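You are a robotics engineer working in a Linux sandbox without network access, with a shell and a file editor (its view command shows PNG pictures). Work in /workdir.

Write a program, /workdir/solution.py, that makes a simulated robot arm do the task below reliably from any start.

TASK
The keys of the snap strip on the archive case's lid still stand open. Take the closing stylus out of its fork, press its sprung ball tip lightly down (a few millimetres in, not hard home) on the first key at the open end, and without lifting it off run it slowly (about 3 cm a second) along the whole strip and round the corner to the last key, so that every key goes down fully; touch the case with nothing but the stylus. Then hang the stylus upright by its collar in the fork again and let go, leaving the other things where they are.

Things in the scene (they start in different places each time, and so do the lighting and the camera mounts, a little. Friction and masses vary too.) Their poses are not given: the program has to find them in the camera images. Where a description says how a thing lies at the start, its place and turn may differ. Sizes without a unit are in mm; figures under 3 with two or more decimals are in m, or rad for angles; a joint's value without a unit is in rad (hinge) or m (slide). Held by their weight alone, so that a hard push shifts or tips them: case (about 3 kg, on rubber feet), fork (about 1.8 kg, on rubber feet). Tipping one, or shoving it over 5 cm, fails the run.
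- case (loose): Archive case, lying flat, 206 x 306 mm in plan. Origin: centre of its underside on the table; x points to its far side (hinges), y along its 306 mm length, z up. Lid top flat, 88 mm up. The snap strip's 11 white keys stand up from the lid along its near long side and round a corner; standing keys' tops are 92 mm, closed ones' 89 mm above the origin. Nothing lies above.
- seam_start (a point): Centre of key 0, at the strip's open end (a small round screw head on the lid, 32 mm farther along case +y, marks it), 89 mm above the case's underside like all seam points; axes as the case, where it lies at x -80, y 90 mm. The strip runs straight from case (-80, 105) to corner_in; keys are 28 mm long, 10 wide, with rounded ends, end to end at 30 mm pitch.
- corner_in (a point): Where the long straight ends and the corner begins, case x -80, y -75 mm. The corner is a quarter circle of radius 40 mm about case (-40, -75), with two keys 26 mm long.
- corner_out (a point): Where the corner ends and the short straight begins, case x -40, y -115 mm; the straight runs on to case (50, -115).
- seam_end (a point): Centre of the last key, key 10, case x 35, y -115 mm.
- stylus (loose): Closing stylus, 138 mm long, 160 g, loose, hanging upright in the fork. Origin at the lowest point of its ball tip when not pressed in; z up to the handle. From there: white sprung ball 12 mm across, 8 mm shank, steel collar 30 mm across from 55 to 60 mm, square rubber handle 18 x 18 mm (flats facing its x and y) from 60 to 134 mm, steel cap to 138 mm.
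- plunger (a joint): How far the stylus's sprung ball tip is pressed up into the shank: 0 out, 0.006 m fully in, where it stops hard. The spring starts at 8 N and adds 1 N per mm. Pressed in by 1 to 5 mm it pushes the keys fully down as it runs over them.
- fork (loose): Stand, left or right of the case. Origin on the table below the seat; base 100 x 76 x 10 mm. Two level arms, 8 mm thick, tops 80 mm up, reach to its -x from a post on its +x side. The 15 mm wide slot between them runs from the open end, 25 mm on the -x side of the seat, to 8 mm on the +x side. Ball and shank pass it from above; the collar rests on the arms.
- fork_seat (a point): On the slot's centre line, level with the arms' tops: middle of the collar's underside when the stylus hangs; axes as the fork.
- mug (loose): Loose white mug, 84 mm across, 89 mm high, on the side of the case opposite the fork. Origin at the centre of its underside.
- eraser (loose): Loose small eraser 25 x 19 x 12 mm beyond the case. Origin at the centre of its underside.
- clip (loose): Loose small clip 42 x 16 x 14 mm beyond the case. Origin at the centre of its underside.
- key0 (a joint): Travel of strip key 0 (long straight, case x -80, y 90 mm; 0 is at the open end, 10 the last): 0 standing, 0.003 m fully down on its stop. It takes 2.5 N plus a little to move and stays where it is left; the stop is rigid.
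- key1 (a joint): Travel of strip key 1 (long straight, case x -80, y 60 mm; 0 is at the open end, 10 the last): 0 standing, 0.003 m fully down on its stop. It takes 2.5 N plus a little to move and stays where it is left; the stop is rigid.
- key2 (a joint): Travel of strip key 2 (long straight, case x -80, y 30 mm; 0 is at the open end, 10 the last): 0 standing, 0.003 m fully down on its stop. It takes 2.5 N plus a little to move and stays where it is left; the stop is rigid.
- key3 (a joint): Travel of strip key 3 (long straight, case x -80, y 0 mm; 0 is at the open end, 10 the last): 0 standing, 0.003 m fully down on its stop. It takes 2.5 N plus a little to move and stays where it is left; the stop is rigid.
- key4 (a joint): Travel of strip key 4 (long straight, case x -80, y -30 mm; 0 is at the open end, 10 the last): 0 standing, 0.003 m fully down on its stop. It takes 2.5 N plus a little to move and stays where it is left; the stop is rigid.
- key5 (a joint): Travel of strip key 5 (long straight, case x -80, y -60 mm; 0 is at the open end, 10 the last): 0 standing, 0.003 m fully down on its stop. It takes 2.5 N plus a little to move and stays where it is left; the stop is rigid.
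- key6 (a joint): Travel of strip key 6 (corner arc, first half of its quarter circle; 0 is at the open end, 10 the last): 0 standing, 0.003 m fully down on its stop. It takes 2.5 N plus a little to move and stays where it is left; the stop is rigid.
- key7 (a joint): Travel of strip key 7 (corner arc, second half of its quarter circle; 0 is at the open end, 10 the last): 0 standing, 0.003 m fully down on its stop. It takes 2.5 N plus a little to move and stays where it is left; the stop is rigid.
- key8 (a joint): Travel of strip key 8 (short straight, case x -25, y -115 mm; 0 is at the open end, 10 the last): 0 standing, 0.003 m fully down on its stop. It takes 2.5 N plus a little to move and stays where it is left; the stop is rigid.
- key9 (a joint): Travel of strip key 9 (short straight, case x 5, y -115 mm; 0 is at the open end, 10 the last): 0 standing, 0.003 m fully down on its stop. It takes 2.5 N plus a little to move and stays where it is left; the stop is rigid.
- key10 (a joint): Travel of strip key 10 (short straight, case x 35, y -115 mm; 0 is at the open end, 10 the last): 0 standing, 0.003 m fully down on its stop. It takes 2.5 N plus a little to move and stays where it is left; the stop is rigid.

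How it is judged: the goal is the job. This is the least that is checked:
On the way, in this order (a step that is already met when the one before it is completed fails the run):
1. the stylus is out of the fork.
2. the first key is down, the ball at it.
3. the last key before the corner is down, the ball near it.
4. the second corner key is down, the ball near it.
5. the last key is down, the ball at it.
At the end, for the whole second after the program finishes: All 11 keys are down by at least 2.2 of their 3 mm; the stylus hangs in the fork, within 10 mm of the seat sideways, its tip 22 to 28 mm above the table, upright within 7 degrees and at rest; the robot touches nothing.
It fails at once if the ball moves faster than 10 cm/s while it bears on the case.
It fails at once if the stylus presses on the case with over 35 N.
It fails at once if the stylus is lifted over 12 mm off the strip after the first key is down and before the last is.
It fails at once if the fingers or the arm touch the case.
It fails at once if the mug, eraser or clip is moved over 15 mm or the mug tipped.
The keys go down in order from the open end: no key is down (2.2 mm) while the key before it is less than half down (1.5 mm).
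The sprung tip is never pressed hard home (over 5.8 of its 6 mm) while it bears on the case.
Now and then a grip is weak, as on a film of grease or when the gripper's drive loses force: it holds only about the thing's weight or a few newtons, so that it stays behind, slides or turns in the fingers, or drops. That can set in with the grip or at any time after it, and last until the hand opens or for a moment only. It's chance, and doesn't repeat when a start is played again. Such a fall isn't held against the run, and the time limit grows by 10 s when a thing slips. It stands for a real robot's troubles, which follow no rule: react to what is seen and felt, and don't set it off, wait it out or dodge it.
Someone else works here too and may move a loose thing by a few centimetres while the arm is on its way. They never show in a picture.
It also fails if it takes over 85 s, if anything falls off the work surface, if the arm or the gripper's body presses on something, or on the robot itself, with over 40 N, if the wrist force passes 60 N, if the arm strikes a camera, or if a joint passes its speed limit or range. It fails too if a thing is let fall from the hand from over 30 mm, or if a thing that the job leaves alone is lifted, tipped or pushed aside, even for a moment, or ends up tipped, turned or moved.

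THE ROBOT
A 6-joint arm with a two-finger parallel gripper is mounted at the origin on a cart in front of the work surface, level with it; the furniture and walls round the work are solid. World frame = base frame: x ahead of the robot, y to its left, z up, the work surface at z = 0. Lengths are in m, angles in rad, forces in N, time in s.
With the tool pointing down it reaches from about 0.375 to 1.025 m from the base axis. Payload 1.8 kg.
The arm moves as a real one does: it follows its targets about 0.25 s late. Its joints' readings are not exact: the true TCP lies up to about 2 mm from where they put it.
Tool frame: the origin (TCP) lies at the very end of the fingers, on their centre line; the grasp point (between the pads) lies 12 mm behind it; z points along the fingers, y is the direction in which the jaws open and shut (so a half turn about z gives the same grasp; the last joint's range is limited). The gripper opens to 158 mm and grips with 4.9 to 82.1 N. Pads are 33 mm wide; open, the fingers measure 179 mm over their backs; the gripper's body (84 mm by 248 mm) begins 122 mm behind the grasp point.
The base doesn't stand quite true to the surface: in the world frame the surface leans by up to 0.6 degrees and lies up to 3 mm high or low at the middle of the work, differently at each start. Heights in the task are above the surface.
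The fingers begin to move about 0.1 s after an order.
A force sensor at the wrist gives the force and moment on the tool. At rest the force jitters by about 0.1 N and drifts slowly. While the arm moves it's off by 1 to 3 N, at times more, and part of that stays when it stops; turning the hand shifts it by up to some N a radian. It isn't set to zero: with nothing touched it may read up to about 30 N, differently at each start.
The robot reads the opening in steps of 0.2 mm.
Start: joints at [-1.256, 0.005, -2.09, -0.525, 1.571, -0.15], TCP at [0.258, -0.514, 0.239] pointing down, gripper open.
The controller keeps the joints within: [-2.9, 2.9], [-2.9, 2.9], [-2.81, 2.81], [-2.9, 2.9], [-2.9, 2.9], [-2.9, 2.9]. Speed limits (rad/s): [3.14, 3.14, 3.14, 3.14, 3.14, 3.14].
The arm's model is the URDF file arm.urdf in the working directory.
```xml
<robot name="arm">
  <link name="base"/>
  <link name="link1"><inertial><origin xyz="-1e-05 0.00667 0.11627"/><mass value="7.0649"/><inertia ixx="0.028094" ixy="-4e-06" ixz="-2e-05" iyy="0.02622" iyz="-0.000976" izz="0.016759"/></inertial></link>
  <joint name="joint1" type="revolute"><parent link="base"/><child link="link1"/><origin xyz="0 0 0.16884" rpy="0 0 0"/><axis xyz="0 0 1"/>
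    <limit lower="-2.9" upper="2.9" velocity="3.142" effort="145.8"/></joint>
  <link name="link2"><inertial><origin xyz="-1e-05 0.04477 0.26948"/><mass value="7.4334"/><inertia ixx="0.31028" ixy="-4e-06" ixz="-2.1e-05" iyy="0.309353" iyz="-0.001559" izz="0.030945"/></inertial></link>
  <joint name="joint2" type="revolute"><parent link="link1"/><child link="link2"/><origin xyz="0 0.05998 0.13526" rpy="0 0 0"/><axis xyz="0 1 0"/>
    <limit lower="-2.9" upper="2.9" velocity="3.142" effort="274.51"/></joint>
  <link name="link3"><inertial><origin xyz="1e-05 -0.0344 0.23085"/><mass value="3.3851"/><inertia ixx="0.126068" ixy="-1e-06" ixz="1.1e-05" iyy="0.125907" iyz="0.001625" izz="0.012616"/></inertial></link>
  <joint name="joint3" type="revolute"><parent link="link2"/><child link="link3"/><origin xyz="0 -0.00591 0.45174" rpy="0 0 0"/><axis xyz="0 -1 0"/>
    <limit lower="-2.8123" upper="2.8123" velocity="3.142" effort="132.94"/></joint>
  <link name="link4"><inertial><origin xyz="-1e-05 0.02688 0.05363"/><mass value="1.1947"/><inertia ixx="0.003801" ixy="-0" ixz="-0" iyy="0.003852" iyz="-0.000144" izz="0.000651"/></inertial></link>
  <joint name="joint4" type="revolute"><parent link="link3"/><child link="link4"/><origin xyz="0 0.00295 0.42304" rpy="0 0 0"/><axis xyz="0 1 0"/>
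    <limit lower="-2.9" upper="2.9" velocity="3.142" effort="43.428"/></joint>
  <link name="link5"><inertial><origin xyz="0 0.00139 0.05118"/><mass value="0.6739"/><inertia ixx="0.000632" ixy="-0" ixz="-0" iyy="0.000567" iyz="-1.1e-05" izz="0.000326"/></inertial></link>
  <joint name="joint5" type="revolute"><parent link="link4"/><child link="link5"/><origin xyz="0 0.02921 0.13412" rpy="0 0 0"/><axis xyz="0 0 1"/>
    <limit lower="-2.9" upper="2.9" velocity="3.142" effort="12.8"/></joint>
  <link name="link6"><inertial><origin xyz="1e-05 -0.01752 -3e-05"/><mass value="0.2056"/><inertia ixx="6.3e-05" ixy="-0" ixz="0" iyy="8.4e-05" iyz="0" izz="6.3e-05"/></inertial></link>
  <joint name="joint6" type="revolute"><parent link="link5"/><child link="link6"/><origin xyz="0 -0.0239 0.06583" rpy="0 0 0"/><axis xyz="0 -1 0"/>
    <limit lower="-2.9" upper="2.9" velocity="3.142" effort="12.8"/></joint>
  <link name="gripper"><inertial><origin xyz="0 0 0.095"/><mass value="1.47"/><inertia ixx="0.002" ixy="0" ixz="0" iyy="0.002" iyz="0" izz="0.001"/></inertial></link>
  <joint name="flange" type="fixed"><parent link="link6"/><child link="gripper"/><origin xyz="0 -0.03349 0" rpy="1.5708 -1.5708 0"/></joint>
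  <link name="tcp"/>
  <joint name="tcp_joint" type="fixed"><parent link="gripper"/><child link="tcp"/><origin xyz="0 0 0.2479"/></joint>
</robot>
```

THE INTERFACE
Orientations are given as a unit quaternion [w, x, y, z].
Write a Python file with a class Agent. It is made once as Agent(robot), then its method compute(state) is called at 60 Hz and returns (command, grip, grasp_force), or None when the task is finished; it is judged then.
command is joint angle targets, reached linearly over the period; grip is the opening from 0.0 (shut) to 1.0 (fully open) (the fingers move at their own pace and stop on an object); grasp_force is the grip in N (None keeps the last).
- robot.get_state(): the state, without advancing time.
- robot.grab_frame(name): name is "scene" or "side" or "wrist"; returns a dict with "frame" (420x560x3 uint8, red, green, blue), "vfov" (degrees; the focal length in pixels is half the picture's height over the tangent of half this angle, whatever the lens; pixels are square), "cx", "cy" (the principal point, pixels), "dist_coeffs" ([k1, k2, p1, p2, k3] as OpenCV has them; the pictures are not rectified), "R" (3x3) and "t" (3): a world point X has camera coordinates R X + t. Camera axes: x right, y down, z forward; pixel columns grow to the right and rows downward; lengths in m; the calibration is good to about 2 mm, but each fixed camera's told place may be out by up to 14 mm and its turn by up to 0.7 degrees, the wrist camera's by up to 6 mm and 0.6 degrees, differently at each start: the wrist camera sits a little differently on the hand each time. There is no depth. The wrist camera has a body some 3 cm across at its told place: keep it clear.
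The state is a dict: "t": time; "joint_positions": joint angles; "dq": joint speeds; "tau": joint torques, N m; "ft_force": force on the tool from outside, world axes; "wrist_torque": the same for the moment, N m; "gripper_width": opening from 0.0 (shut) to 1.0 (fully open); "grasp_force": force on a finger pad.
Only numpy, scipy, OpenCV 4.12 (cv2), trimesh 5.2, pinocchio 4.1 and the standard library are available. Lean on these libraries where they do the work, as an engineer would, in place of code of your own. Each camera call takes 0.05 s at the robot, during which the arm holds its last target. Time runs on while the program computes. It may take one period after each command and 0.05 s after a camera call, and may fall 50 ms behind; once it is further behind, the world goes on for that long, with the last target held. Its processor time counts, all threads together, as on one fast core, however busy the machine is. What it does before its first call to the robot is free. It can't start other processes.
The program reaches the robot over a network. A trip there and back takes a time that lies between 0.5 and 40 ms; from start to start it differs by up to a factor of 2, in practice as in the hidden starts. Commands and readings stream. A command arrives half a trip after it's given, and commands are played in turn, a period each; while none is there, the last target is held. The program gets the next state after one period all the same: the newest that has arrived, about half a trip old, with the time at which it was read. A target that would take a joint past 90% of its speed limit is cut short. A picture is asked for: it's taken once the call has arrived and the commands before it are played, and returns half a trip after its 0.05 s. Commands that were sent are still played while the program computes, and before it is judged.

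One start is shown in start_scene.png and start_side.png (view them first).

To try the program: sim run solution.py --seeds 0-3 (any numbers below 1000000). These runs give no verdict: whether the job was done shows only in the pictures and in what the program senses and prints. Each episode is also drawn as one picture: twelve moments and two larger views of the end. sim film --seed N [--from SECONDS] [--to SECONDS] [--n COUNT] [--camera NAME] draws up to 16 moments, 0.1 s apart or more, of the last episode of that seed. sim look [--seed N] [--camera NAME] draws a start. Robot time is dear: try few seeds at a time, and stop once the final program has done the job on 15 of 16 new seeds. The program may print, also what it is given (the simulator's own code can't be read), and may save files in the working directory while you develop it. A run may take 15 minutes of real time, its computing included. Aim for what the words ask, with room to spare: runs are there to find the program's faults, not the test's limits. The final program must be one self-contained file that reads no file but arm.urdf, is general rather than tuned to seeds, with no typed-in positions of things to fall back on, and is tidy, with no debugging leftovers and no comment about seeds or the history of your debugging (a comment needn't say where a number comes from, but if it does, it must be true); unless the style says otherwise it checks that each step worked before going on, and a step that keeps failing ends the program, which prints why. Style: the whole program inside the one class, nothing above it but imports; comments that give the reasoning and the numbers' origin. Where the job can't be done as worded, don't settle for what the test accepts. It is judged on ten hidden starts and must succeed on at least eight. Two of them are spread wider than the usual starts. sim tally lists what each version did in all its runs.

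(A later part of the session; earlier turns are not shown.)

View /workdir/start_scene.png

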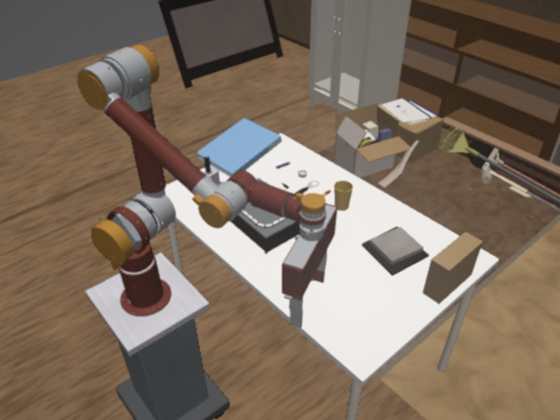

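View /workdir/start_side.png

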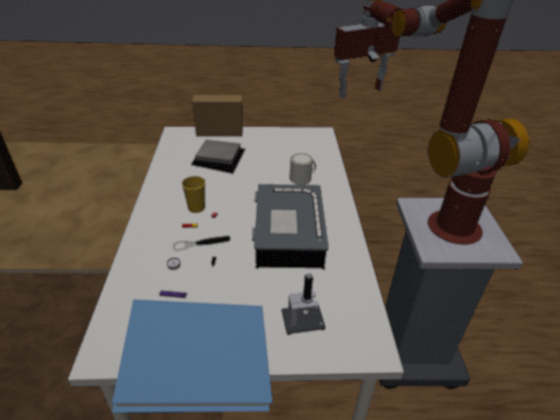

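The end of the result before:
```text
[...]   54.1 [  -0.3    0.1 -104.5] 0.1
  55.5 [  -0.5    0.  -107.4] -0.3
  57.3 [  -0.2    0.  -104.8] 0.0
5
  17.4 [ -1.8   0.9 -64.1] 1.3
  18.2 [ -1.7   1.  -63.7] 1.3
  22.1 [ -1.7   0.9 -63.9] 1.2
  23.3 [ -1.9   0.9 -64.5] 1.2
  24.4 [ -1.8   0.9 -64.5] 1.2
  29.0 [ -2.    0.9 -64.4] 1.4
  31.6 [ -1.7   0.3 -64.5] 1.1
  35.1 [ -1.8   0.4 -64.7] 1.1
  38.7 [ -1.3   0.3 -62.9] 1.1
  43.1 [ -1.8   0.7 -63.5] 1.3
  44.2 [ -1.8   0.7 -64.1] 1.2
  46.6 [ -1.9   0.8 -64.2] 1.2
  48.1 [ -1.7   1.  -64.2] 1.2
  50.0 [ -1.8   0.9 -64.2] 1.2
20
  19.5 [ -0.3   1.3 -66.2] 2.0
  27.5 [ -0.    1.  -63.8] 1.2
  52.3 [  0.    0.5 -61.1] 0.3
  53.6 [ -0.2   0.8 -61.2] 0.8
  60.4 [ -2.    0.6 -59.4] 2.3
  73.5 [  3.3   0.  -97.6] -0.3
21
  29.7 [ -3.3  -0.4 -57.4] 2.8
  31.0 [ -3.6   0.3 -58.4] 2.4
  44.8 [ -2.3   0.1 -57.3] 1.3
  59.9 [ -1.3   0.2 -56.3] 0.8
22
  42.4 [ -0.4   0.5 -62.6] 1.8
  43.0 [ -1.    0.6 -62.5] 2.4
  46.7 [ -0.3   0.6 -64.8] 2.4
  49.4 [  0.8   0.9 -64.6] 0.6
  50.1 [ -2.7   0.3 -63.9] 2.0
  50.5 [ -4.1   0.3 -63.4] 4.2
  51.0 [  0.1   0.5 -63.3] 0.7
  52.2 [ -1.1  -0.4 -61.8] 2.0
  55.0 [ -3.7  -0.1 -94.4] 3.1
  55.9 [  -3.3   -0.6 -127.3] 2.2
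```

```bash
cd /workdir; python3 - <<'E'
s=open('solution.py').read()
def rep(a,b,new):
    global s
    i=s.index(a);j=s.index(b,i) if b else len(s);s=s[:i]+new+s[j:]
def sub(a,b):
    global s
    assert s.count(a)==1,a
    s=s.replace(a,b)
rep("    def fit_held(","        foot, above_foot",'''    def fit_held(self, view, fresh=False):
        """The stylus's pose in the tool frame, or None. The pads fix its yaw and roll.

        Sliding along the pads looks much like shifting across them. In a fresh grip the lengthwise place is known;
        later on, sliding is the likelier of the two.
        """
''')
rep("        def fit(guess, reaches):","        if np.any(support",'''        def fit(guess, across, along, reaches):
            return self.fit_outlines(view, lambda p: view.hand @ guess @ self.pose(*p[:3]) @ self.swing(0, p[3]),
                                     np.array([across, 0.0005, along, 0.03]), parts, self.fingers(view), reaches)

        stylus, support = fit(self.held, 0.003, 0.0, (6, 3, 2)) if fresh else fit(self.held, 0.0003, 0.01, (6, 3, 2))
''')
sub("fit(guess, (8, 4, 2))","fit(guess, 0.003, 0.002, (8, 4, 2))")
s=s.replace("slide=0.0","fresh=True")
open('solution.py','w').write(s)
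E
sed -i 's/slide=0\./fresh=True/' t13.py; python3 t13.py; python3 t12.py
```

```text
3
  27.1 [  -0.2    0.  -104.8] -0.0
  27.9 [  -0.3    0.1 -104.6] 0.1
  32.0 [  -0.1    0.1 -104.3] -0.0
  36.5 [  -0.6    0.  -104.7] 0.2
  39.0 [  -0.5   -0.1 -105.2] 0.1
  42.5 [ -0.1   0.  -98.9] 1.0
  46.2 [  -0.2   -0.1 -104.3] 0.1
  50.9 [  -0.3    0.1 -104.6] 0.1
  51.9 [  -0.2    0.1 -104.8] -0.1
  54.1 [  -0.3    0.1 -104.5] 0.1
  55.5 [  -0.5    0.  -107.4] -0.3
  57.3 [  -0.2    0.  -104.8] 0.0
5
  17.4 [ -1.8   0.9 -63.8] 1.3
  18.2 [ -1.8   0.9 -64. ] 1.2
  22.1 [ -1.7   0.9 -63.8] 1.3
  23.3 [ -1.8   0.9 -63.9] 1.3
  24.4 [ -1.8   0.9 -64. ] 1.3
  29.0 [ -2.    0.9 -63.8] 1.5
  31.6 [ -1.7   0.4 -64. ] 1.2
  35.1 [ -1.8   0.5 -63.9] 1.2
  38.7 [ -1.3   0.2 -63.8] 0.9
  43.1 [ -1.7   0.7 -63.7] 1.3
  44.2 [ -1.8   0.7 -63.8] 1.3
  46.6 [ -1.8   0.9 -63.8] 1.3
  48.1 [ -1.7   1.  -64.2] 1.2
  50.0 [ -1.8   0.9 -64. ] 1.3
20
  19.5 [ -0.7   0.7 -72.8] 0.8
  27.5 [ -0.3   0.6 -67.3] 0.6
  52.3 [  0.1   0.6 -60.3] 0.5
  53.6 [ -0.3   0.8 -61.6] 0.8
  60.4 [ -2.    0.5 -59.6] 2.2
  73.5 [  3.3   0.  -97.6] -0.3
21
  29.7 [ -3.2  -0.3 -56.1] 3.1
  44.2 [ -2.9   0.1 -54.1] 3.0
  44.8 [ -1.9   0.6 -52.6] 2.2
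  50.0 [ -1.2   0.3 -52.3] 1.6
22
  42.4 [ -0.5   0.1 -67.3] 0.8
  43.0 [ -1.4   0.4 -67.9] 1.4
  46.7 [ -1.    0.2 -73.1] 1.0
  49.4 [  0.5   0.7 -68.4] -0.0
  50.1 [ -2.6   0.4 -62.3] 2.3
  50.5 [ -4.3   0.  -66.5] 3.6
  51.0 [ -0.1   0.4 -65.4] 0.4
  52.2 [ -1.2  -0.6 -65. ] 1.3
  55.0 [ -3.7  -0.1 -94.4] 3.1
  55.9 [  -3.3   -0.6 -127.3] 2.2
z [[ 0.4  0.7 -0.6 -0.2 -1.  -0.4 -0.1 -0.6 -0.3 -0.4]
 [ 0.9  1.6  0.7  0.9  0.5  1.5  0.9  1.4  0.1  0.5]] 
rows [[0.3 0.2 0.  0.1 0.1 0.2 0.  0.3 0.  0. ]
 [1.1 0.7 0.3 0.4 0.8 0.4 0.4 1.2 0.3 0.2]] 
support [0.5455 0.7    0.75  ] 157
```

```bash
cd /workdir; python3 - <<'E'
s=open('solution.py').read()
def sub(a,b):
    global s
    assert s.count(a)==1,a
    s=s.replace(a,b)
sub("""        if np.any(support < (0.45""","""        beyond = (self.DOWN @ np.linalg.inv(view.hand) @ stylus)[2, 3] + self.COLLAR_TOP
        if beyond > 0:                          # the collar cannot pass the fingertips, so it has shifted after all
            stylus, support = fit(np.linalg.inv(view.hand) @ stylus @ self.pose(z=-beyond), 0.003, 0.0, (6, 3, 2))
        if np.any(support < (0.45""")
open('solution.py','w').write(s)
E
python3 t13.py | sed -n '/^20/,$p' | tr '\n' ';'; python3 chk.py
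sed -i 's/(60. if s._on\[3\] else 4.9)/4.9/; s/grasp_force=60\./grasp_force=45./; s/if k: s._arm/if k: s._arm/' fault.py
mk(){ (cat solution.py tail.py; echo "PLAN=$2"; cat fault.py) > $1; }
mk f1.py "[('rise',0,1.6,None,False),('hang',1.3,.1,.2,True)]"
mk f2.py "[('hover',.3,.1,.235,True),('lift',0,.5,None,True)]"
mk f3.py "[('stroke',2.2,.5,None,True),('enter',2.0,.5,None,False)]"
for i in 1 2 3; do sim run f$i.py --seeds $((15+i)) | cut -c1-200; done; python3 pl3.py 23 24 25
```

```text
20;  19.5 [ -0.7   0.7 -72.8] 0.8;  27.5 [ -0.3   0.6 -67.3] 0.6;  52.3 [  0.1   0.6 -60.3] 0.5;  53.6 [ -0.3   0.8 -61.6] 0.8;  60.4 [ -2.1   0.5 -60. ] 2.2;  73.5 [  3.3   0.  -97.6] -0.3;21;  29.7 [ -3.6  -0.6 -60. ] 2.5;  31.0 [ -3.7   0.2 -60. ] 2.1;  44.8 [ -2.5  -0.1 -60. ] 0.8;  54.4 [ -1.7  -0.1 -60. ] 0.1;22;  42.4 [ -0.5   0.1 -67.3] 0.8;  43.0 [ -1.4   0.4 -67.9] 1.4;  46.7 [ -1.    0.2 -73.1] 1.0;  49.4 [  0.5   0.7 -68.4] -0.0;  50.1 [ -2.6   0.4 -62.3] 2.3;  50.5 [ -4.3   0.  -66.5] 3.6;  51.0 [ -0.1   0.4 -65.4] 0.4;  52.2 [ -1.2  -0.6 -65. ] 1.3;  55.0 [ -3.7  -0.1 -94.4] 3.1;  55.9 [  -3.3   -0.6 -127.3] 2.2;undefined set() unused ['compute']
seed 16: ran (60.2 s, 1.91 s of it while the program computed)
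  peaks (forces smoothed over 0.04 s; joint_speed as a share of its limit): {'wrist_N': 11.29, 'joint_speed': 0.62}; upsets: ['case was moved 20 mm at 22.4 s']
  printed:
    d/r023.pkl
     20.4 s  ## fault (20.375, 1.6, None, False)
     23.8 s  .. case shift 0.018903740768682092
     29.7 s  the stylus has slipped in the fingers
     29.7 s  .. held [ -0.1   1.2 -60.5] pitch 0.2
     30.3 s  gripping afresh on the strip
     30.3 s  ## fault over
     48.0 s  ## fault (48.025, 0.1, 0.2, True)
     48.2 s  ## fault over
     49.6 s  the stylus has slipped in the fingers
     49.6 s  .. held [ -0.3   0.  -95.6] pitch 0.4
     58.4 s  .. hanging [[0.0021, 0.0018], [0.0019, -0.0013]]
     58.4 s  done: all keys are seen down and the stylus hangs in the fork
seed 16 drawn, picture: /workdir/pics/film_26_16.png
1 run
seed 17: ran (63.49 s, 2.46 s of it while the program computed)
  peaks (forces smoothed over 0.04 s; joint_speed as a share of its limit): {'wrist_N': 12.36, 'joint_speed': 0.63}
  printed:
    d/r024.pkl
     23.6 s  ## fault (23.633300000000002, 0.1, 0.235, True)
     23.9 s  ## fault over
     25.0 s  the stylus has slipped in the fingers
     25.0 s  .. held [ -1.4   0.1 -97.8] pitch -0.4
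     46.0 s  ## fault (46.0167, 0.5, None, True)
     47.6 s  the stylus has slipped in the fingers
     47.6 s  .. held [   0.5   -0.2 -107.7] pitch -1.5
     48.0 s  .. held [   4.4    0.9 -111.2] pitch -4.4
     50.7 s  .. held None
     53.3 s  .. held None
     55.0 s  .. held None
     56.9 s  .. held None
     61.9 s  .. held None
     61.9 s  stopped: the collar does not meet the fork's arms
seed 17 drawn, picture: /workdir/pics/film_27_17.png
1 run
seed 18: ran (78.85 s, 5.09 s of it while the program computed)
  peaks (forces smoothed over 0.04 s; joint_speed as a share of its limit): {'wrist_N': 27.63, 'joint_speed': 0.64}; upsets: ['case was moved 35 mm at 26.4 s']
  printed:
    d/r025.pkl
     27.1 s  .. case shift 0.03447391252499004
     27.1 s  the case has been moved
     29.3 s  the stylus has slipped in the fingers
     29.3 s  .. held [  0.5   0.5 -65.4] pitch -0.2
     34.5 s  gripping afresh on the strip
     38.8 s  ## fault (38.800000000000004, 0.5, None, True)
     39.3 s  .. held None
     43.2 s  .. held None
     44.6 s  the grip has given way on the strip
     45.5 s  .. held None
     46.2 s  .. held None
     48.8 s  .. held None
     49.1 s  the grip has given way on the strip
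     49.8 s  .. held None
     49.8 s  .. held None
     50.4 s  .. held None
     51.1 s  .. held None
     51.6 s  .. held None
     52.3 s  the grip has given way on the strip
     52.9 s  .. held None
     52.9 s  .. held None
     53.5 s  .. held None
     54.3 s  .. held None
     55.3 s  the grip has given way on the strip
     55.9 s  .. held None
     55.9 s  .. held None
     56.5 s  .. held None
     57.2 s  .. held None
     58.0 s  the grip has given way on the strip
     58.7 s  .. held None
     58.7 s  .. held None
     59.4 s  .. held None
     60.1 s  .. held None
     60.9 s  the grip has given way on the strip
     61.6 s  .. held None
     64.0 s  .. held None
     66.6 s  .. held None
     68.4 s  .. held None
     68.4 s  ## fault (68.6417, 0.5, None, False)
     70.3 s  .. held None
     74.9 s  ## fault over
     77.0 s  .. hanging None
     77.0 s  stopped: the stylus keeps slipping on the strip
seed 18 drawn, picture: /workdir/pics/film_28_18.png
1 run
23 t0 27.5 lat -1.4 1.1 Fz 8.9 10.7 v 25.9 drag 3.6 peaks [77, 80, 73, 78, 71, 81, 77, 91, 61, 83, 73, 68, 65, 63, 68, 65]
24 t0 30.7 lat -2.4 2.0 Fz 8.8 11.0 v 25.7 drag 3.9 peaks [75, 78, 64, 105, 74, 98, 64, 94, 88, 71, 66, 64, 58, 68, 74, 60, 72]
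25 t0 32.3 lat -1.6 4.0 Fz 6.9 12.3 v 25.8 drag 3.1 peaks [63, 85, 79, 118, 72, 64, 79, 126]
```

```bash
cd /workdir; python3 scan.py 23 24 25; python3 - <<'E'
from lib import *
ims=[]
for n,ts in ((24,(47.6,48,50.7,53.3)),(25,(27.1,29.3,34.4,39.3,43.2,45.5,49.8,61))):
    R=load(n)['raw']
    for t in ts:
        _,t,f=min(R,key=lambda r:abs(r[1]-t))
        im=cv2.resize(f['frame'][130:370,185:425,::-1],(480,480),interpolation=cv2.INTER_CUBIC);cv2.putText(im,'%d %.1f'%(n,t),(5,470),0,.7,(0,255,0));ims.append(im)
grid(ims,4,'m2.png')
E
python3 pl.py 25 31 50
```

View /workdir/m2.png

View /workdir/p.png

```text
23 grips [18.8 30.9] dips [(18.8, 11.48, 1.3, 18.0), (30.9, 17.45, 0.1, 18.0)]
24 grips [20.7] dips [(20.7, 3.34, 0.0, 18.0), (46.1, 15.8, 45.0, 18.0)]
25 grips [21.3 35.1] dips [(21.3, 5.92, 10.3, 18.0), (35.1, 39.8, 0.0, 59.4)]
```

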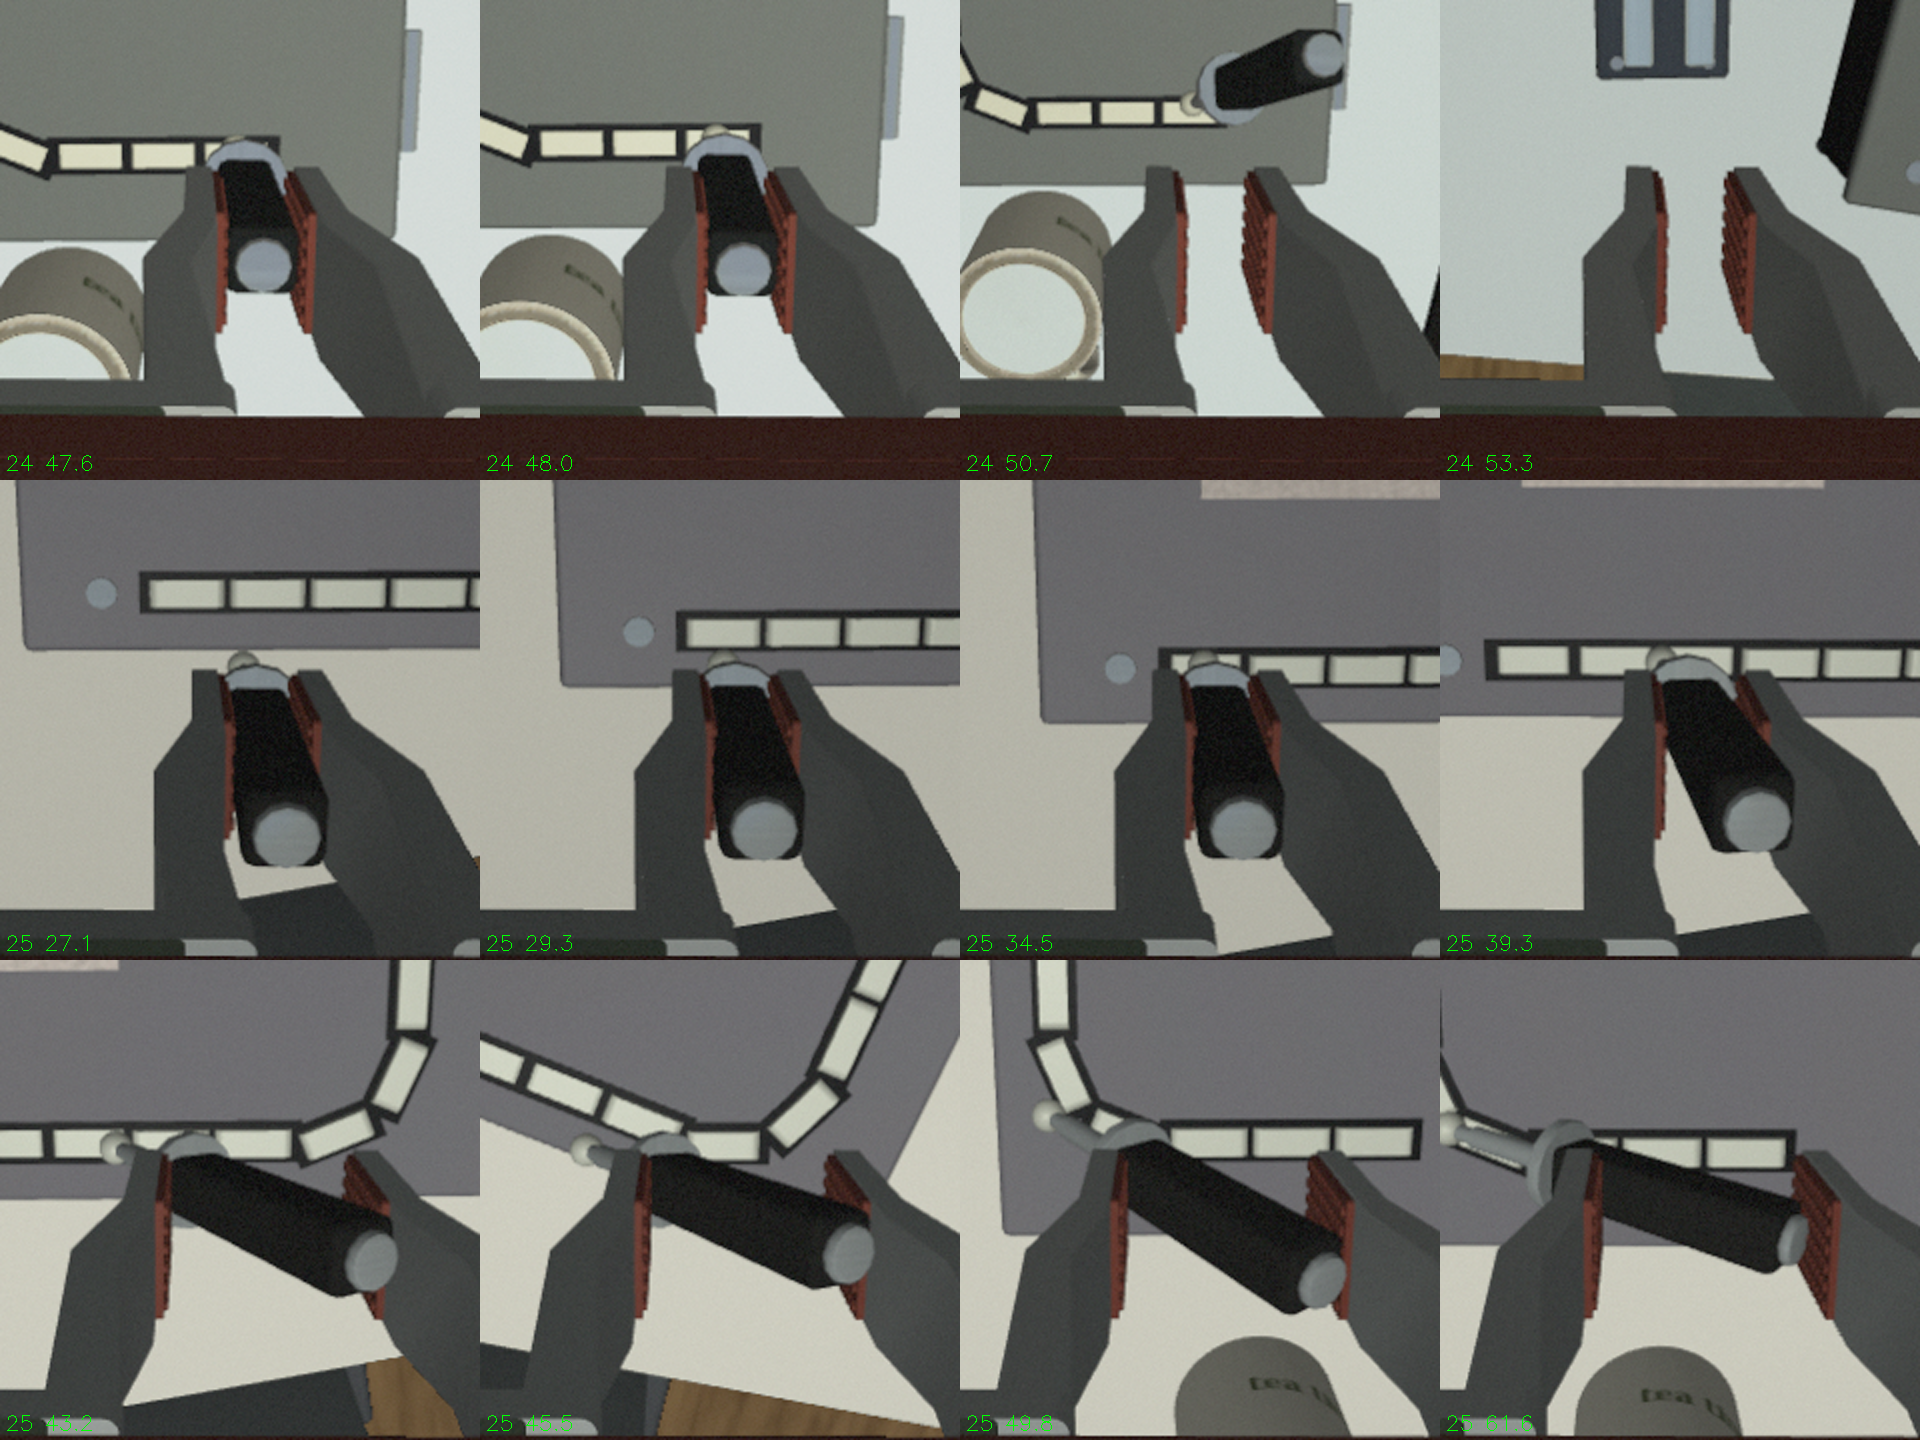

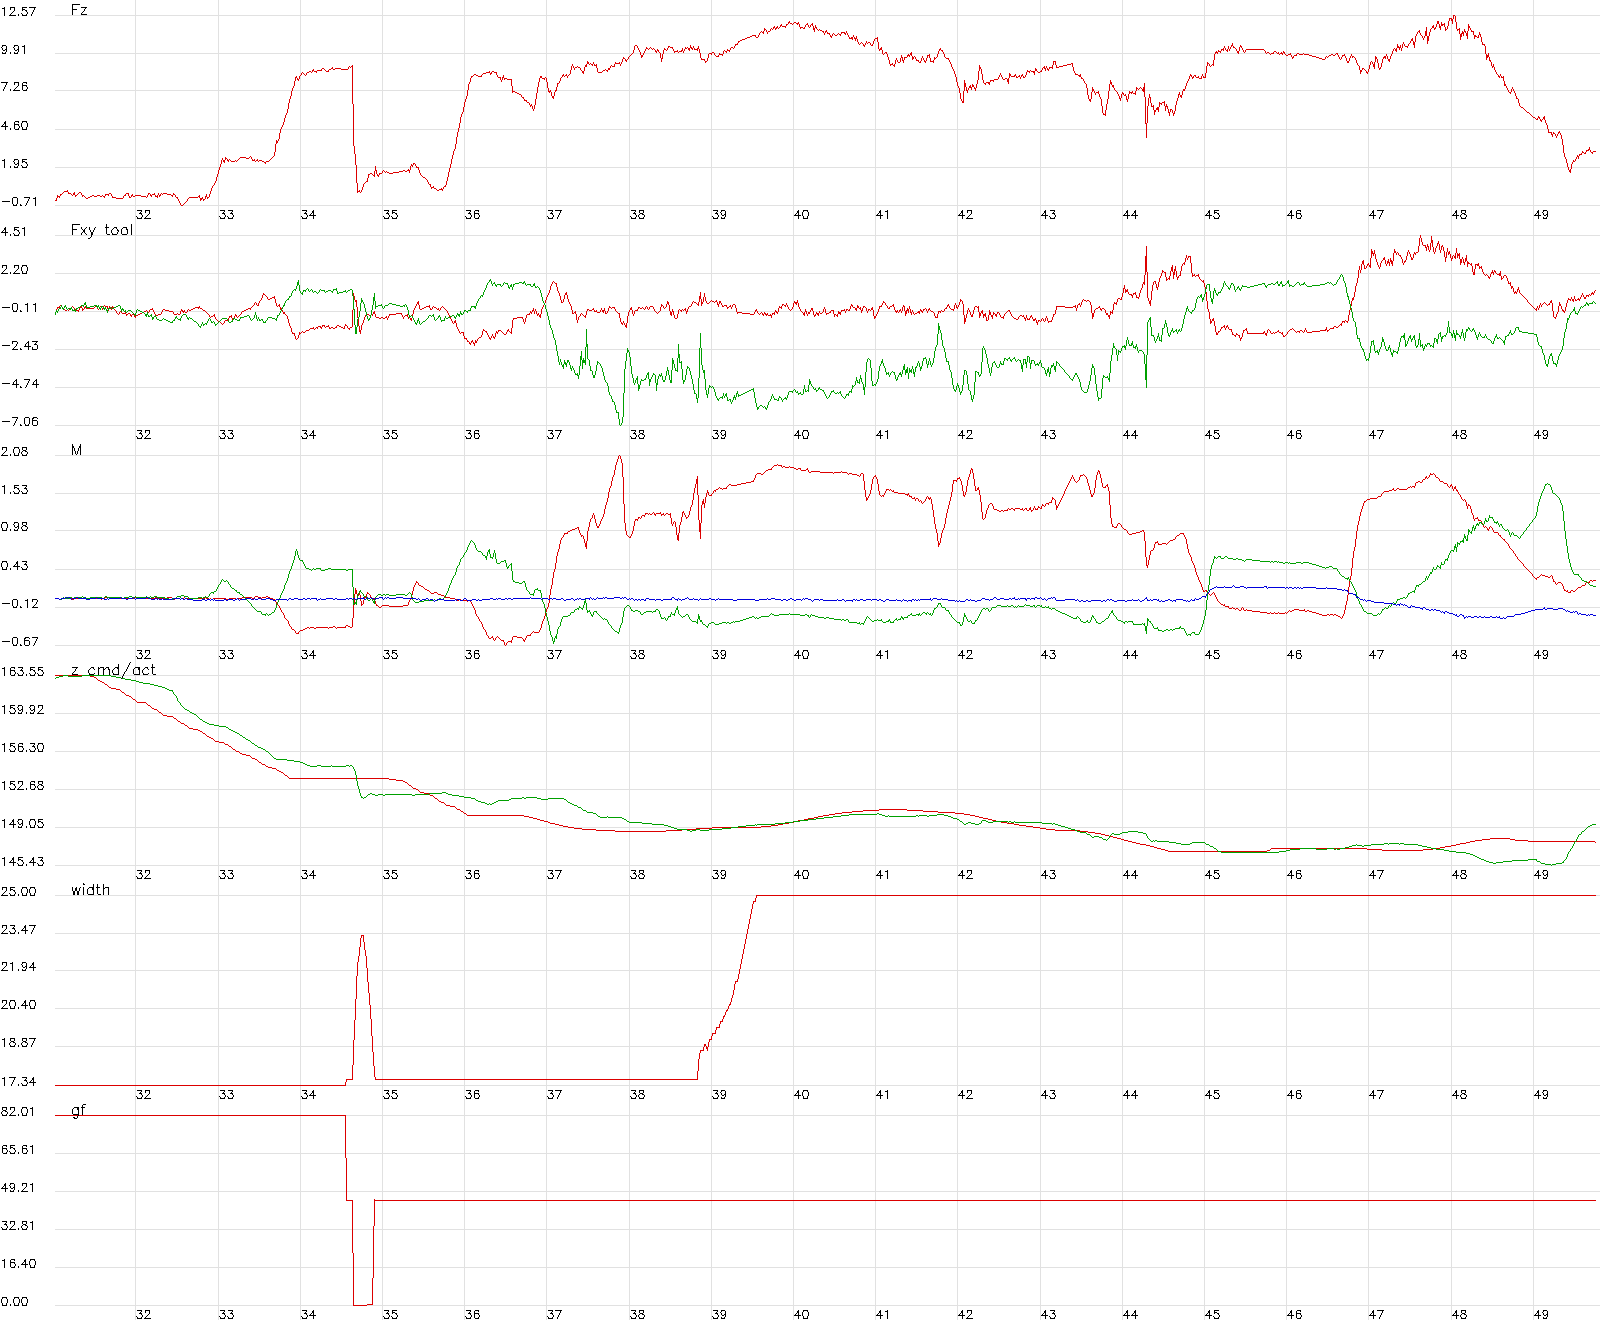

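```bash
cd /workdir && cat -n solution.py | sed -n 1,420p
```

```bash
cd /workdir && cat -n solution.py | sed -n 420,900p
```

```bash
cd /workdir && cat fault.py tail.py scan.py pl3.py chk.py; sim tally
```

```text
     1	from types import SimpleNamespace
     2	
     3	import cv2
     4	import numpy as np
     5	import pinocchio as pin
     6	from scipy.ndimage import gaussian_filter1d
     7	from scipy.optimize import least_squares
     8	
     9	
    10	class Agent:
    11	    """Closes the case's snap strip with the stylus and hangs the stylus up again.
    12	
    13	    Everything is found with the wrist camera, whose mount is first calibrated on the strip's keys. Pictures give
    14	    places on the table; touch gives the heights that matter (collar, first key, fork seat). The job is a generator
    15	    that yields once a control period. Poses are 4x4 matrices in the world frame unless said otherwise.
    16	    """
    17	
    18	    class Stop(Exception):
    19	        """A step keeps failing; the message says why."""
    20	
    21	    class CaseMoved(Exception):
    22	        """The strip is no longer where the ball was being taken."""
    23	
    24	    DT = 1 / 60
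    25	    OPENING = 0.158                             # the gripper's full opening
    26	    GRIP_FORCE, FULL_FORCE = 45.0, 82.0         # ample against 10 N of push; the most that the gripper gives
    27	    DOWN = np.diag([1.0, -1.0, -1.0, 1.0])      # turns an upright frame into a tool frame that points down
    28	    BODY_ROW = 345                              # the gripper's body fills the wrist picture from about row 350
    29	
    30	    # The strip, from the task's description. A place on it is the distance s from the centre of key 0.
    31	    KEY_UP, KEY_DOWN = 0.092, 0.089
    32	    LONG, RADIUS = 0.165, 0.040
    33	    ARC = RADIUS * np.pi / 2
    34	    KEY_AT = np.r_[0.03 * np.arange(6), LONG + ARC * np.array([0.25, 0.75]), LONG + ARC + 0.015 + 0.03 * np.arange(3)]
    35	
    36	    # The stylus. It is gripped just above its collar: the lever on the wrist is then shortest, and if the grip gives
    37	    # way under the push the collar comes up against the fingertips. The gap left is enough to show such a slip.
    38	    HANG = 0.025                                # tip's height in the fork: arms at 80 mm less collar at 55 mm
    39	    COLLAR_TOP, CAP_TOP = 0.060, 0.138
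    40	    COLLAR_GAP = 0.0025
    41	    CARRY = 0.040                               # ball's height over the keys on the way: room for it to slip down
    42	    # The spring gives 8 N plus 1 N/mm, so this is 1.7 mm in. It is at the light end of the 1 to 5 mm that work
    43	    # because a harder push makes the ball jump faster out of the grooves between keys (see pace).
    44	    PRESS = 9.7
    45	
    46	    # The joints, from fits to logged torques and tracking errors (joint 6 carries no load here; its stiffnesses are
    47	    # nominal): dry friction (N m), the servo's stiffness (N m/rad), and the whole give under a load (rad/N m).
    48	    FRICTION = np.array([8.8, 13.0, 6.3, 2.8, 0.6, 0.7])
    49	    STIFFNESS = np.array([2000.0, 4200.0, 2100.0, 600.0, 300.0, 300.0])
    50	    COMPLIANCE = 1 / np.array([1000.0, 3500.0, 1600.0, 390.0, 130.0, 300.0])
    51	
    52	    def __init__(self, robot):
    53	        self.model = pin.buildModelFromUrdf("arm.urdf")
    54	        self.data = self.model.createData()
    55	        self.tcp = self.model.getFrameId("tcp")
    56	        self.keys = np.array([self.strip(s)[:3, 3] for s in self.KEY_AT])
    57	        self.key_axes = np.array([self.strip(s)[:2, 1] for s in self.KEY_AT])
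    58	
    59	        # Convex solids whose outlines are sought in pictures. Sizes are the task's, less the bevels; the bevels, the
    60	        # cap's flat top, the fork's top plate and the place of its base were measured in wrist pictures.
    61	        self.handle = self.prism(-0.009, 0.009, 0.009, 0.061, 0.1325, 0.003)
    62	        self.cap = self.disc(0.0068, self.CAP_TOP)
    63	        self.collar = self.disc(0.015, 0.055, self.COLLAR_TOP)
    64	        self.ball = self.disc(0.006, 0.002, 0.008)
    65	        self.fork_base = self.prism(-0.045, 0.055, 0.038, 0.002, 0.0095, 0.004)
    66	        self.fork_top = self.prism(-0.025, 0.0417, 0.0217, 0.080, 0.080, 0.001)
    67	        self.fork_slot = self.prism(-0.025, 0.008, 0.0075, 0.080, 0.080, 0.0005)
    68	
    69	        self.mount, self.zoom = np.eye(4), 1.0  # corrections to the camera's told pose and focal length
    70	        self.case = self.fork = None
    71	        self.held = None                        # the stylus in the tool frame, while it is gripped
    72	        self.hanging_z = None                   # the tip's height in the fork, as felt
    73	        self.closed = np.zeros(len(self.keys), bool)
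    74	        self.weak = False                       # the grip has given way and has not been renewed since
    75	        self.level = 0.0                        # height over the strip at which the spring is pressed in by PRESS
    76	        self.forces, self.zero = [], np.zeros(3)
    77	
    78	        self.robot = robot
    79	        self.state = robot.get_state()
    80	        self.q = np.array(self.state["joint_positions"])
    81	        self.target = self.fk(self.q)
    82	        self.opening, self.grip_force = self.OPENING, self.GRIP_FORCE
    83	        self.wanted, self.expected = [(self.state["t"], self.q)], self.q
    84	        self.preload = None                     # the servos' friction torques when contact began; None while free
    85	        self.load = np.zeros(3)                 # drag expected on the ball
    86	        self.trim, self.integral, self.heading = np.zeros((3, 6))
    87	        self.steps = self.job()
    88	
    89	    def compute(self, state):
    90	        was_gripping, self.state = self.gripping(), state
    91	        if self.opening > 0:
    92	            self.grip_force = self.GRIP_FORCE
    93	        elif was_gripping and not self.gripping():               # the grip is failing: squeeze as hard as possible
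    94	            self.grip_force = self.FULL_FORCE
    95	        self.forces = self.forces[-29:] + [np.array(state["ft_force"])]
    96	        try:
    97	            next(self.steps)
    98	        except StopIteration:
    99	            return None
   100	        except self.Stop as why:
   101	            self.say(f"stopped: {why}")
   102	            return None
   103	        return self.q + self.servo_trim(), self.opening / self.OPENING, self.grip_force
   104	
   105	    def say(self, text):
   106	        print(f"{self.state['t']:5.1f} s  {text}")
   107	
   108	    # ------------------------------------------------------------------------------------------------ geometry
   109	
   110	    @staticmethod
   111	    def pose(x=0.0, y=0.0, z=0.0, rx=0.0, ry=0.0, rz=0.0):
   112	        T = np.eye(4)
   113	        T[:3, :3] = pin.rpy.rpyToMatrix(float(rx), float(ry), float(rz))
   114	        T[:3, 3] = x, y, z
   115	        return T
   116	
   117	    @staticmethod
   118	    def apply(T, points):
   119	        return points @ T[:3, :3].T + T[:3, 3]
   120	
   121	    @staticmethod
   122	    def yaw(T):
   123	        return np.arctan2(T[1, 0], T[0, 0])
   124	
   125	    @staticmethod
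   126	    def prism(x0, x1, half_y, z0, z1, corner):
   127	        """Corners of an upright box whose upright edges are rounded."""
   128	        ring = [(x + sx * corner * (np.cos(a) - 1), sy * (half_y + corner * (np.sin(a) - 1)))
   129	                for x, sx in ((x0, -1), (x1, 1)) for sy in (-1, 1) for a in np.radians([0, 45, 90])]
   130	        return np.unique([(x, y, z) for x, y in ring for z in (z0, z1)], axis=0)
   131	
   132	    @staticmethod
   133	    def disc(radius, *heights):
   134	        angles = np.linspace(0, 2 * np.pi, 24, endpoint=False)
   135	        return np.array([(radius * np.cos(a), radius * np.sin(a), z) for a in angles for z in heights])
   136	
   137	    def swing(self, rx, ry):
   138	        """A tilt of the stylus about the place where the pads hold it."""
   139	        return self.pose(z=0.075, rx=rx, ry=ry) @ self.pose(z=-0.075)
   140	
   141	    def strip(self, s):
   142	        """Frame on the standing keys' tops, in the case's frame, with -y pointing on along the strip.
   143	
   144	        The hand turns with this frame, so the drag bears on a pad's face and cannot turn the stylus between the pads.
   145	        """
   146	        turn = np.clip((s - self.LONG) / self.RADIUS, 0, np.pi / 2)
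   147	        x = -0.040 - self.RADIUS * np.cos(turn) + max(s - self.LONG - self.ARC, 0)
   148	        y = -0.075 - self.RADIUS * np.sin(turn) + max(self.LONG - s, 0)
   149	        return self.pose(x, y, self.KEY_UP, rz=turn)
   150	
   151	    def over(self, s, height, aside=0.0):
   152	        return self.case @ self.strip(s) @ self.pose(x=aside, z=height)
   153	
   154	    def height_over(self, s, hand):
   155	        return (np.linalg.inv(self.over(s, 0)) @ hand @ self.held)[2, 3]
   156	
   157	    def fk(self, q):
   158	        pin.framesForwardKinematics(self.model, self.data, np.asarray(q))
   159	        return self.data.oMf[self.tcp].homogeneous.copy()
   160	
   161	    def jacobian(self, q):
   162	        return pin.computeFrameJacobian(self.model, self.data, q, self.tcp, pin.LOCAL_WORLD_ALIGNED)
   163	
   164	    def ik(self, T):
   165	        """Newton steps from the present targets, which keeps the arm on its branch."""
   166	        q = self.q.copy()
   167	        for _ in range(40):
   168	            now = self.fk(q)
   169	            error = np.r_[T[:3, 3] - now[:3, 3], pin.log3(T[:3, :3] @ now[:3, :3].T)]
   170	            if np.abs(error).max() < 1e-6:
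   171	                if np.all(np.abs(q) < self.model.upperPositionLimit - 0.03):
   172	                    return q
   173	                break
   174	            step = np.linalg.solve(self.jacobian(q), error)
   175	            q += step * min(1.0, 0.3 / np.abs(step).max())
   176	        raise self.Stop(f"the arm cannot reach {T[:3, 3].round(3)}")
   177	
   178	    # ---------------------------------------------------------------------------------------- feeling and moving
   179	
   180	    def hand(self):
   181	        return self.fk(self.state["joint_positions"])
   182	
   183	    def width(self):
   184	        return self.state["gripper_width"] * self.OPENING
   185	
   186	    def gripping(self):
   187	        return self.state["grasp_force"] > 0.65 * self.GRIP_FORCE
   188	
   189	    def force(self, ticks=3):
   190	        return np.mean(self.forces[-ticks:], axis=0)
   191	
   192	    def push(self, ticks=3):
   193	        """Upward force on the ball, against the reading taken just before it was lowered."""
   194	        return self.force(ticks)[2] - self.zero[2]
   195	
   196	    def command(self, T):
   197	        self.q, self.target = self.ik(T), T
   198	
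   199	    def begin_contact(self):
   200	        gravity = pin.computeGeneralizedGravity(self.model, self.data, np.asarray(self.state["joint_positions"]))
   201	        self.preload = np.clip(self.state["tau"] - gravity, -self.FRICTION, self.FRICTION)
   202	        self.heading, self.integral = self.preload / self.FRICTION, np.zeros(6)
   203	
   204	    def servo_trim(self):
   205	        """Offsets to the joint targets that keep the ball on the strip.
   206	
   207	        In contact the servos stop making up for friction and load: left alone, a joint that reverses sticks for up
   208	        to 0.01 rad, which takes the ball off a 10 mm key. So friction and drag are fed forward and the rest integrated.
   209	        """
   210	        now, (before, previous) = self.state["t"], self.wanted[-1]
   211	        self.wanted = self.wanted[-15:] + [(now, self.q)]
   212	        # Where a free arm would be by now. Its 0.25 s of lag fits a delay of 0.12 s and a time constant of 0.135 s.
   213	        delayed = next((q for t, q in reversed(self.wanted) if t <= now - 0.12), self.wanted[0][1])
   214	        self.expected = self.expected + (delayed - self.expected) * (1 - np.exp(-(now - before) / 0.135))
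   215	        if self.preload is None:
   216	            self.trim = 0.9 * self.trim
   217	            return self.trim
   218	        speed = (self.q - previous) / self.DT
   219	        self.heading += (np.sign(speed) - self.heading) * np.minimum(np.abs(speed) / 0.01, 1)
   220	        lever = self.target[:3, :3] @ self.held[:3, 3]
   221	        torque = self.jacobian(self.q).T @ np.r_[self.load, np.cross(lever, self.load)]
   222	        error = self.expected - self.state["joint_positions"]
   223	        if abs(torque[4]) < 0.6:                # unloaded, joint 5 has free play in which an integrator would hunt
   224	            error[4] = -self.integral[4]
   225	        self.integral = np.clip(self.integral + 1.5 * self.DT * error, -0.025, 0.025)    # 1.5/s is calm with that lag
   226	        friction = (self.heading * self.FRICTION - self.preload) / self.STIFFNESS
   227	        self.trim = self.integral + friction - torque * self.COMPLIANCE
   228	        return self.trim
   229	
   230	    def wait(self, seconds):
   231	        for _ in range(round(seconds / self.DT)):
   232	            yield
   233	
   234	    def settle(self):
   235	        yield from self.wait(0.25)
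   236	        for _ in range(40):
   237	            if np.abs(self.state["joint_positions"] - self.q).max() < 6e-4:
   238	                break
   239	            yield
   240	
   241	    def move(self, goal, speed=0.25, guard=None, settle=True):
   242	        """Takes the hand straight to goal at a mean speed. Halts and returns False on meeting guard newtons."""
   243	        start = self.target
   244	        shift = goal[:3, 3] - start[:3, 3]
   245	        turn = pin.log3(goal[:3, :3] @ start[:3, :3].T)
   246	        length, angle = np.linalg.norm(shift), np.linalg.norm(turn)
   247	        # A minimum-jerk move peaks at 1.9 times its mean speed and at an acceleration of 5.8 distance / time^2.
   248	        # Joints are so kept near two thirds of their speed limit, and the hand within 1.2 m/s^2 and 5 rad/s^2.
   249	        seconds = max(length / speed, np.abs(self.ik(goal) - self.q).max() / 1.1,
   250	                      np.sqrt(5.8 * length / 1.2), np.sqrt(5.8 * angle / 5.0), 0.2)
   251	        ticks = int(np.ceil(seconds / self.DT))
   252	        zero = self.force(10)
   253	        for i in range(1, ticks + 1 + (18 if guard else 0)):     # a guard stays up while the arm catches up
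   254	            u = min(i / ticks, 1.0)
   255	            u = u ** 3 * (10 - 15 * u + 6 * u * u)
   256	            T = self.pose(*(start[:3, 3] + u * shift))
   257	            T[:3, :3] = pin.exp3(u * turn) @ start[:3, :3]
   258	            self.command(T)
   259	            yield
   260	            if guard and np.linalg.norm(self.force() - zero) > guard:
   261	                self.command(self.hand())
   262	                yield from self.settle()
   263	                return False
   264	        if settle:
   265	            yield from (self.wait(0.1) if guard else self.settle())
   266	        return True
   267	
   268	    def rise(self, height, **how):
   269	        return (yield from self.move(self.pose(z=height) @ self.target, **how))
   270	
   271	    def carry(self, stylus, **how):
   272	        """Moves the hand so that the stylus, as it now sits in the fingers, takes the given pose."""
   273	        return (yield from self.move(stylus @ np.linalg.inv(self.held), **how))
   274	
   275	    def feel_down(self, travel):
   276	        """Creeps down until something is met. At 5 mm/s the arm's lag adds under 1.5 mm, which is then taken back."""
   277	        zero, floor = self.force(8)[2], self.target[2, 3] - travel
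   278	        while self.force()[2] - zero < 3.0:
   279	            if self.target[2, 3] < floor:
   280	                return False
   281	            self.command(self.pose(z=-0.005 * self.DT) @ self.target)
   282	            yield
   283	        self.command(self.pose(z=self.hand()[2, 3] - self.target[2, 3]) @ self.target)
   284	        return True
   285	
   286	    def jaws(self, opening):
   287	        self.opening = opening
   288	        yield from self.wait(0.25)
   289	        for _ in range(30):
   290	            before = self.width()
   291	            yield from self.wait(0.07)
   292	            if abs(self.width() - before) < 0.0003:
   293	                break
   294	
   295	    # -------------------------------------------------------------------------------------------------- camera
   296	
   297	    def look(self):
   298	        shot = self.robot.grab_frame("wrist")
   299	        rgb = shot["frame"]
   300	        focal = rgb.shape[0] / 2 / np.tan(np.radians(shot["vfov"]) / 2)
   301	        K = np.array([[focal, 0, shot["cx"]], [0, focal, shot["cy"]], [0, 0, 1]])
   302	        gray = cv2.undistort(cv2.cvtColor(rgb, cv2.COLOR_RGB2GRAY), K, np.asarray(shot["dist_coeffs"]))
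   303	        told = np.eye(4)
   304	        told[:3, :3], told[:3, 3] = shot["R"], shot["t"]
   305	        return SimpleNamespace(gray=gray.astype(np.float32), focal=focal, centre=K[:2, 2], told=np.linalg.inv(told),
   306	                               hand=self.fk(self.robot.get_state()["joint_positions"]), width=self.width())
   307	
   308	    def project(self, view, points):
   309	        camera = view.told @ self.mount
   310	        local = (points - camera[:3, 3]) @ camera[:3, :3]
   311	        return local[..., :2] / np.maximum(local[..., 2:], 0.01) * view.focal * self.zoom + view.centre
   312	
   313	    def on_plane(self, view, pixels, z):
   314	        camera = view.told @ self.mount
   315	        rays = np.c_[(pixels - view.centre) / (view.focal * self.zoom), np.ones(len(pixels))] @ camera[:3, :3].T
   316	        return camera[:3, 3] + rays * (z - camera[2, 3]) / rays[:, 2:]
   317	
   318	    @staticmethod
   319	    def sample(image, pixels):
   320	        return cv2.remap(image, pixels.astype(np.float32), None, cv2.INTER_LINEAR, borderMode=cv2.BORDER_REPLICATE)
   321	
   322	    def fingers(self, view):
   323	        """Solids that generously cover the two fingers."""
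   324	        profile = ((-0.001, 0.001), (0.011, 0.001), (-0.001, -0.04), (0.022, -0.05), (0.01, -0.13), (0.04, -0.13))
   325	        finger = np.array([(x, view.width / 2 + y, z) for x in (-0.018, 0.018) for y, z in profile])
   326	        return [self.apply(view.hand, finger * (1, side, 1)) for side in (-1, 1)]
   327	
   328	    def in_the_way(self, view):
   329	        """The fingers and what they hold."""
   330	        stylus = [] if self.held is None else [self.handle, self.collar, self.ball]
   331	        return self.fingers(view) + [self.apply(view.hand @ self.held, solid) for solid in stylus]
   332	
   333	    def clear_of(self, view, solids):
   334	        """Mask of the pixels that neither these solids nor the gripper's body hide."""
   335	        mask = np.zeros(view.gray.shape, np.uint8)
   336	        mask[4:self.BODY_ROW - 1, 4:-4] = 1
   337	        for solid in solids:
   338	            shape = cv2.convexHull(self.project(view, solid).round().astype(np.int32))
   339	            cv2.fillConvexPoly(mask, shape, 0)
   340	            cv2.polylines(mask, [shape], True, 0, 3)
   341	        return mask
   342	
   343	    # ------------------------------------------------------------------------------------------ seeing the case
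   344	
   345	    def key_blobs(self, view):
   346	        """Pixel centres, places and long axes of the whole bright patches that have a key's size."""
   347	        gray = view.gray[:self.BODY_ROW]
   348	        # Each key lies in a black frame, which parts it from its neighbours and from the lid.
   349	        white = (gray > 0.72 * cv2.dilate(gray, np.ones((9, 9)))) & (gray > 0.7 * np.percentile(gray[::4, ::4], 95))
   350	        _, labels, stats, centres = cv2.connectedComponentsWithStats(white.astype(np.uint8), connectivity=4)
   351	        clear = self.clear_of(view, self.in_the_way(view))
   352	        blobs = []
   353	        for i in np.flatnonzero((stats[:, 4] > 60) & (stats[:, 4] < 1500)):
   354	            x, y, w, h, _ = stats[i]
   355	            rows, cols = np.nonzero(labels[y:y + h, x:x + w] == i)
   356	            flat = self.on_plane(view, np.c_[cols + x, rows + y], self.KEY_UP)[:, :2]
   357	            variance, direction = np.linalg.eigh(np.cov(flat.T))
   358	            across, along = np.sqrt(12 * np.abs(variance))       # the sides of a rectangle with these variances
   359	            if 0.008 < across < 0.013 and 0.021 < along < 0.030 and clear[rows + y, cols + x].all():
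   360	                blobs.append((centres[i], flat.mean(axis=0), direction[:, 1]))
   361	        return np.array(blobs).reshape(-1, 3, 2).transpose(1, 0, 2)
   362	
   363	    def find_keys(self, view):
   364	        """Tells which patch is which key, by trying each as every key of the long straight. None if in doubt."""
   365	        pixels, places, axes = self.key_blobs(view)
   366	        known = None if self.case is None else self.apply(self.case, self.keys)[:, :2]
   367	        best = (0, None, None, False)
   368	        for place, (ux, uy) in zip(np.r_[places, places], np.r_[axes, -axes]):
   369	            R = np.array([[uy, ux], [-ux, uy]])
   370	            if known is not None and R[:, 0] @ self.case[:2, 0] < 0:
   371	                continue
   372	            askew = np.abs(self.key_axes @ R.T @ axes.T) < np.cos(0.22)      # corner keys are turned by 0.39 rad
   373	            for key in self.keys[:6, :2]:
   374	                guess = (self.keys[:, :2] - key) @ R.T + place
   375	                apart = np.linalg.norm(guess[:, None] - places, axis=2) + askew
   376	                unmoved = known is not None and np.abs(guess - known).max() < 0.008
   377	                score = np.maximum(0, 1 - (apart.min(axis=1) / 0.010) ** 2).sum() + 0.5 * unmoved
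   378	                if score > best[0]:
   379	                    best = score, apart, self.pose(*(place - R @ key), rz=np.arctan2(-ux, uy)), unmoved
   380	        _, apart, case, unmoved = best
   381	        index = [] if apart is None else np.flatnonzero(apart.min(axis=1) < 0.010)
   382	        # A few keys in a row look the same when shifted by one key: they can confirm a pose, but not find a new one.
   383	        certain = len(index) >= 6 and (index.max() > 5 or known is not None)
   384	        if not (certain or (unmoved and len(index) >= 3)):
   385	            return None
   386	        return SimpleNamespace(view=view, index=index, case=case, pixels=pixels[apart.argmin(axis=1)[index]])
   387	
   388	    def key_errors(self, seen, case):
   389	        tops = self.keys - np.outer(self.closed, (0, 0, self.KEY_UP - self.KEY_DOWN))
   390	        return (self.project(seen.view, self.apply(case, tops[seen.index])) - seen.pixels).ravel()
   391	
   392	    def calibrate(self, sightings):
   393	        """Fits the camera's mount, its focal length and the case's pose together. False if the views disagree."""
   394	        start = sightings[-1].case
   395	        # Prior spreads: the mount and the surface by the task's stated errors; the case's place and turn are free.
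   396	        spread = np.array([4e-3] * 3 + [7e-3] * 3 + [4e-3] + [1, 1, 3e-3, 7e-3, 7e-3, 1])
   397	
   398	        def errors(p):
   399	            p = p * spread
   400	            self.mount, self.zoom, self.case = self.pose(*p[:6]), 1 + p[6], start @ self.pose(*p[7:])
   401	            return np.concatenate([self.key_errors(seen, self.case) for seen in sightings])
   402	
   403	        fit = least_squares(lambda p: np.r_[errors(p) / 0.4, p], np.zeros(len(spread)), method="lm")
   404	        if np.sqrt(np.mean(errors(fit.x) ** 2)) < 0.7 and np.abs(fit.x).max() < 4:       # sound fits leave 0.2 px
   405	            return True
   406	        self.mount, self.zoom, self.case = np.eye(4), 1.0, None
   407	        return False
   408	
   409	    def key_is_down(self, view, key):
   410	        """A closed key's rounded ends have sunk into the black frame: it looks about 2.3 mm shorter than it is."""
   411	        along = np.arange(-160, 161) * 0.0001
   412	        lines = np.array([np.c_[x + 0 * along, along, 0 * along - 0.003] for x in np.linspace(-0.002, 0.002, 5)])
   413	        profile = self.sample(view.gray, self.project(view, self.apply(self.over(self.KEY_AT[key], 0), lines)))
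   414	        slope = gaussian_filter1d(profile.mean(axis=0), 3, order=1)
   415	        length = along[250 + slope[250:].argmin()] - along[slope[:70].argmax()]
   416	        return (0.026 if key in (6, 7) else 0.028) - length > 0.0013
   417	
   418	    def update_case(self, view, s):
   419	        """Updates the case's pose and the state of the keys in sight. Returns the strip's shift at s, or None."""
   420	        seen = self.find_keys(view)
```

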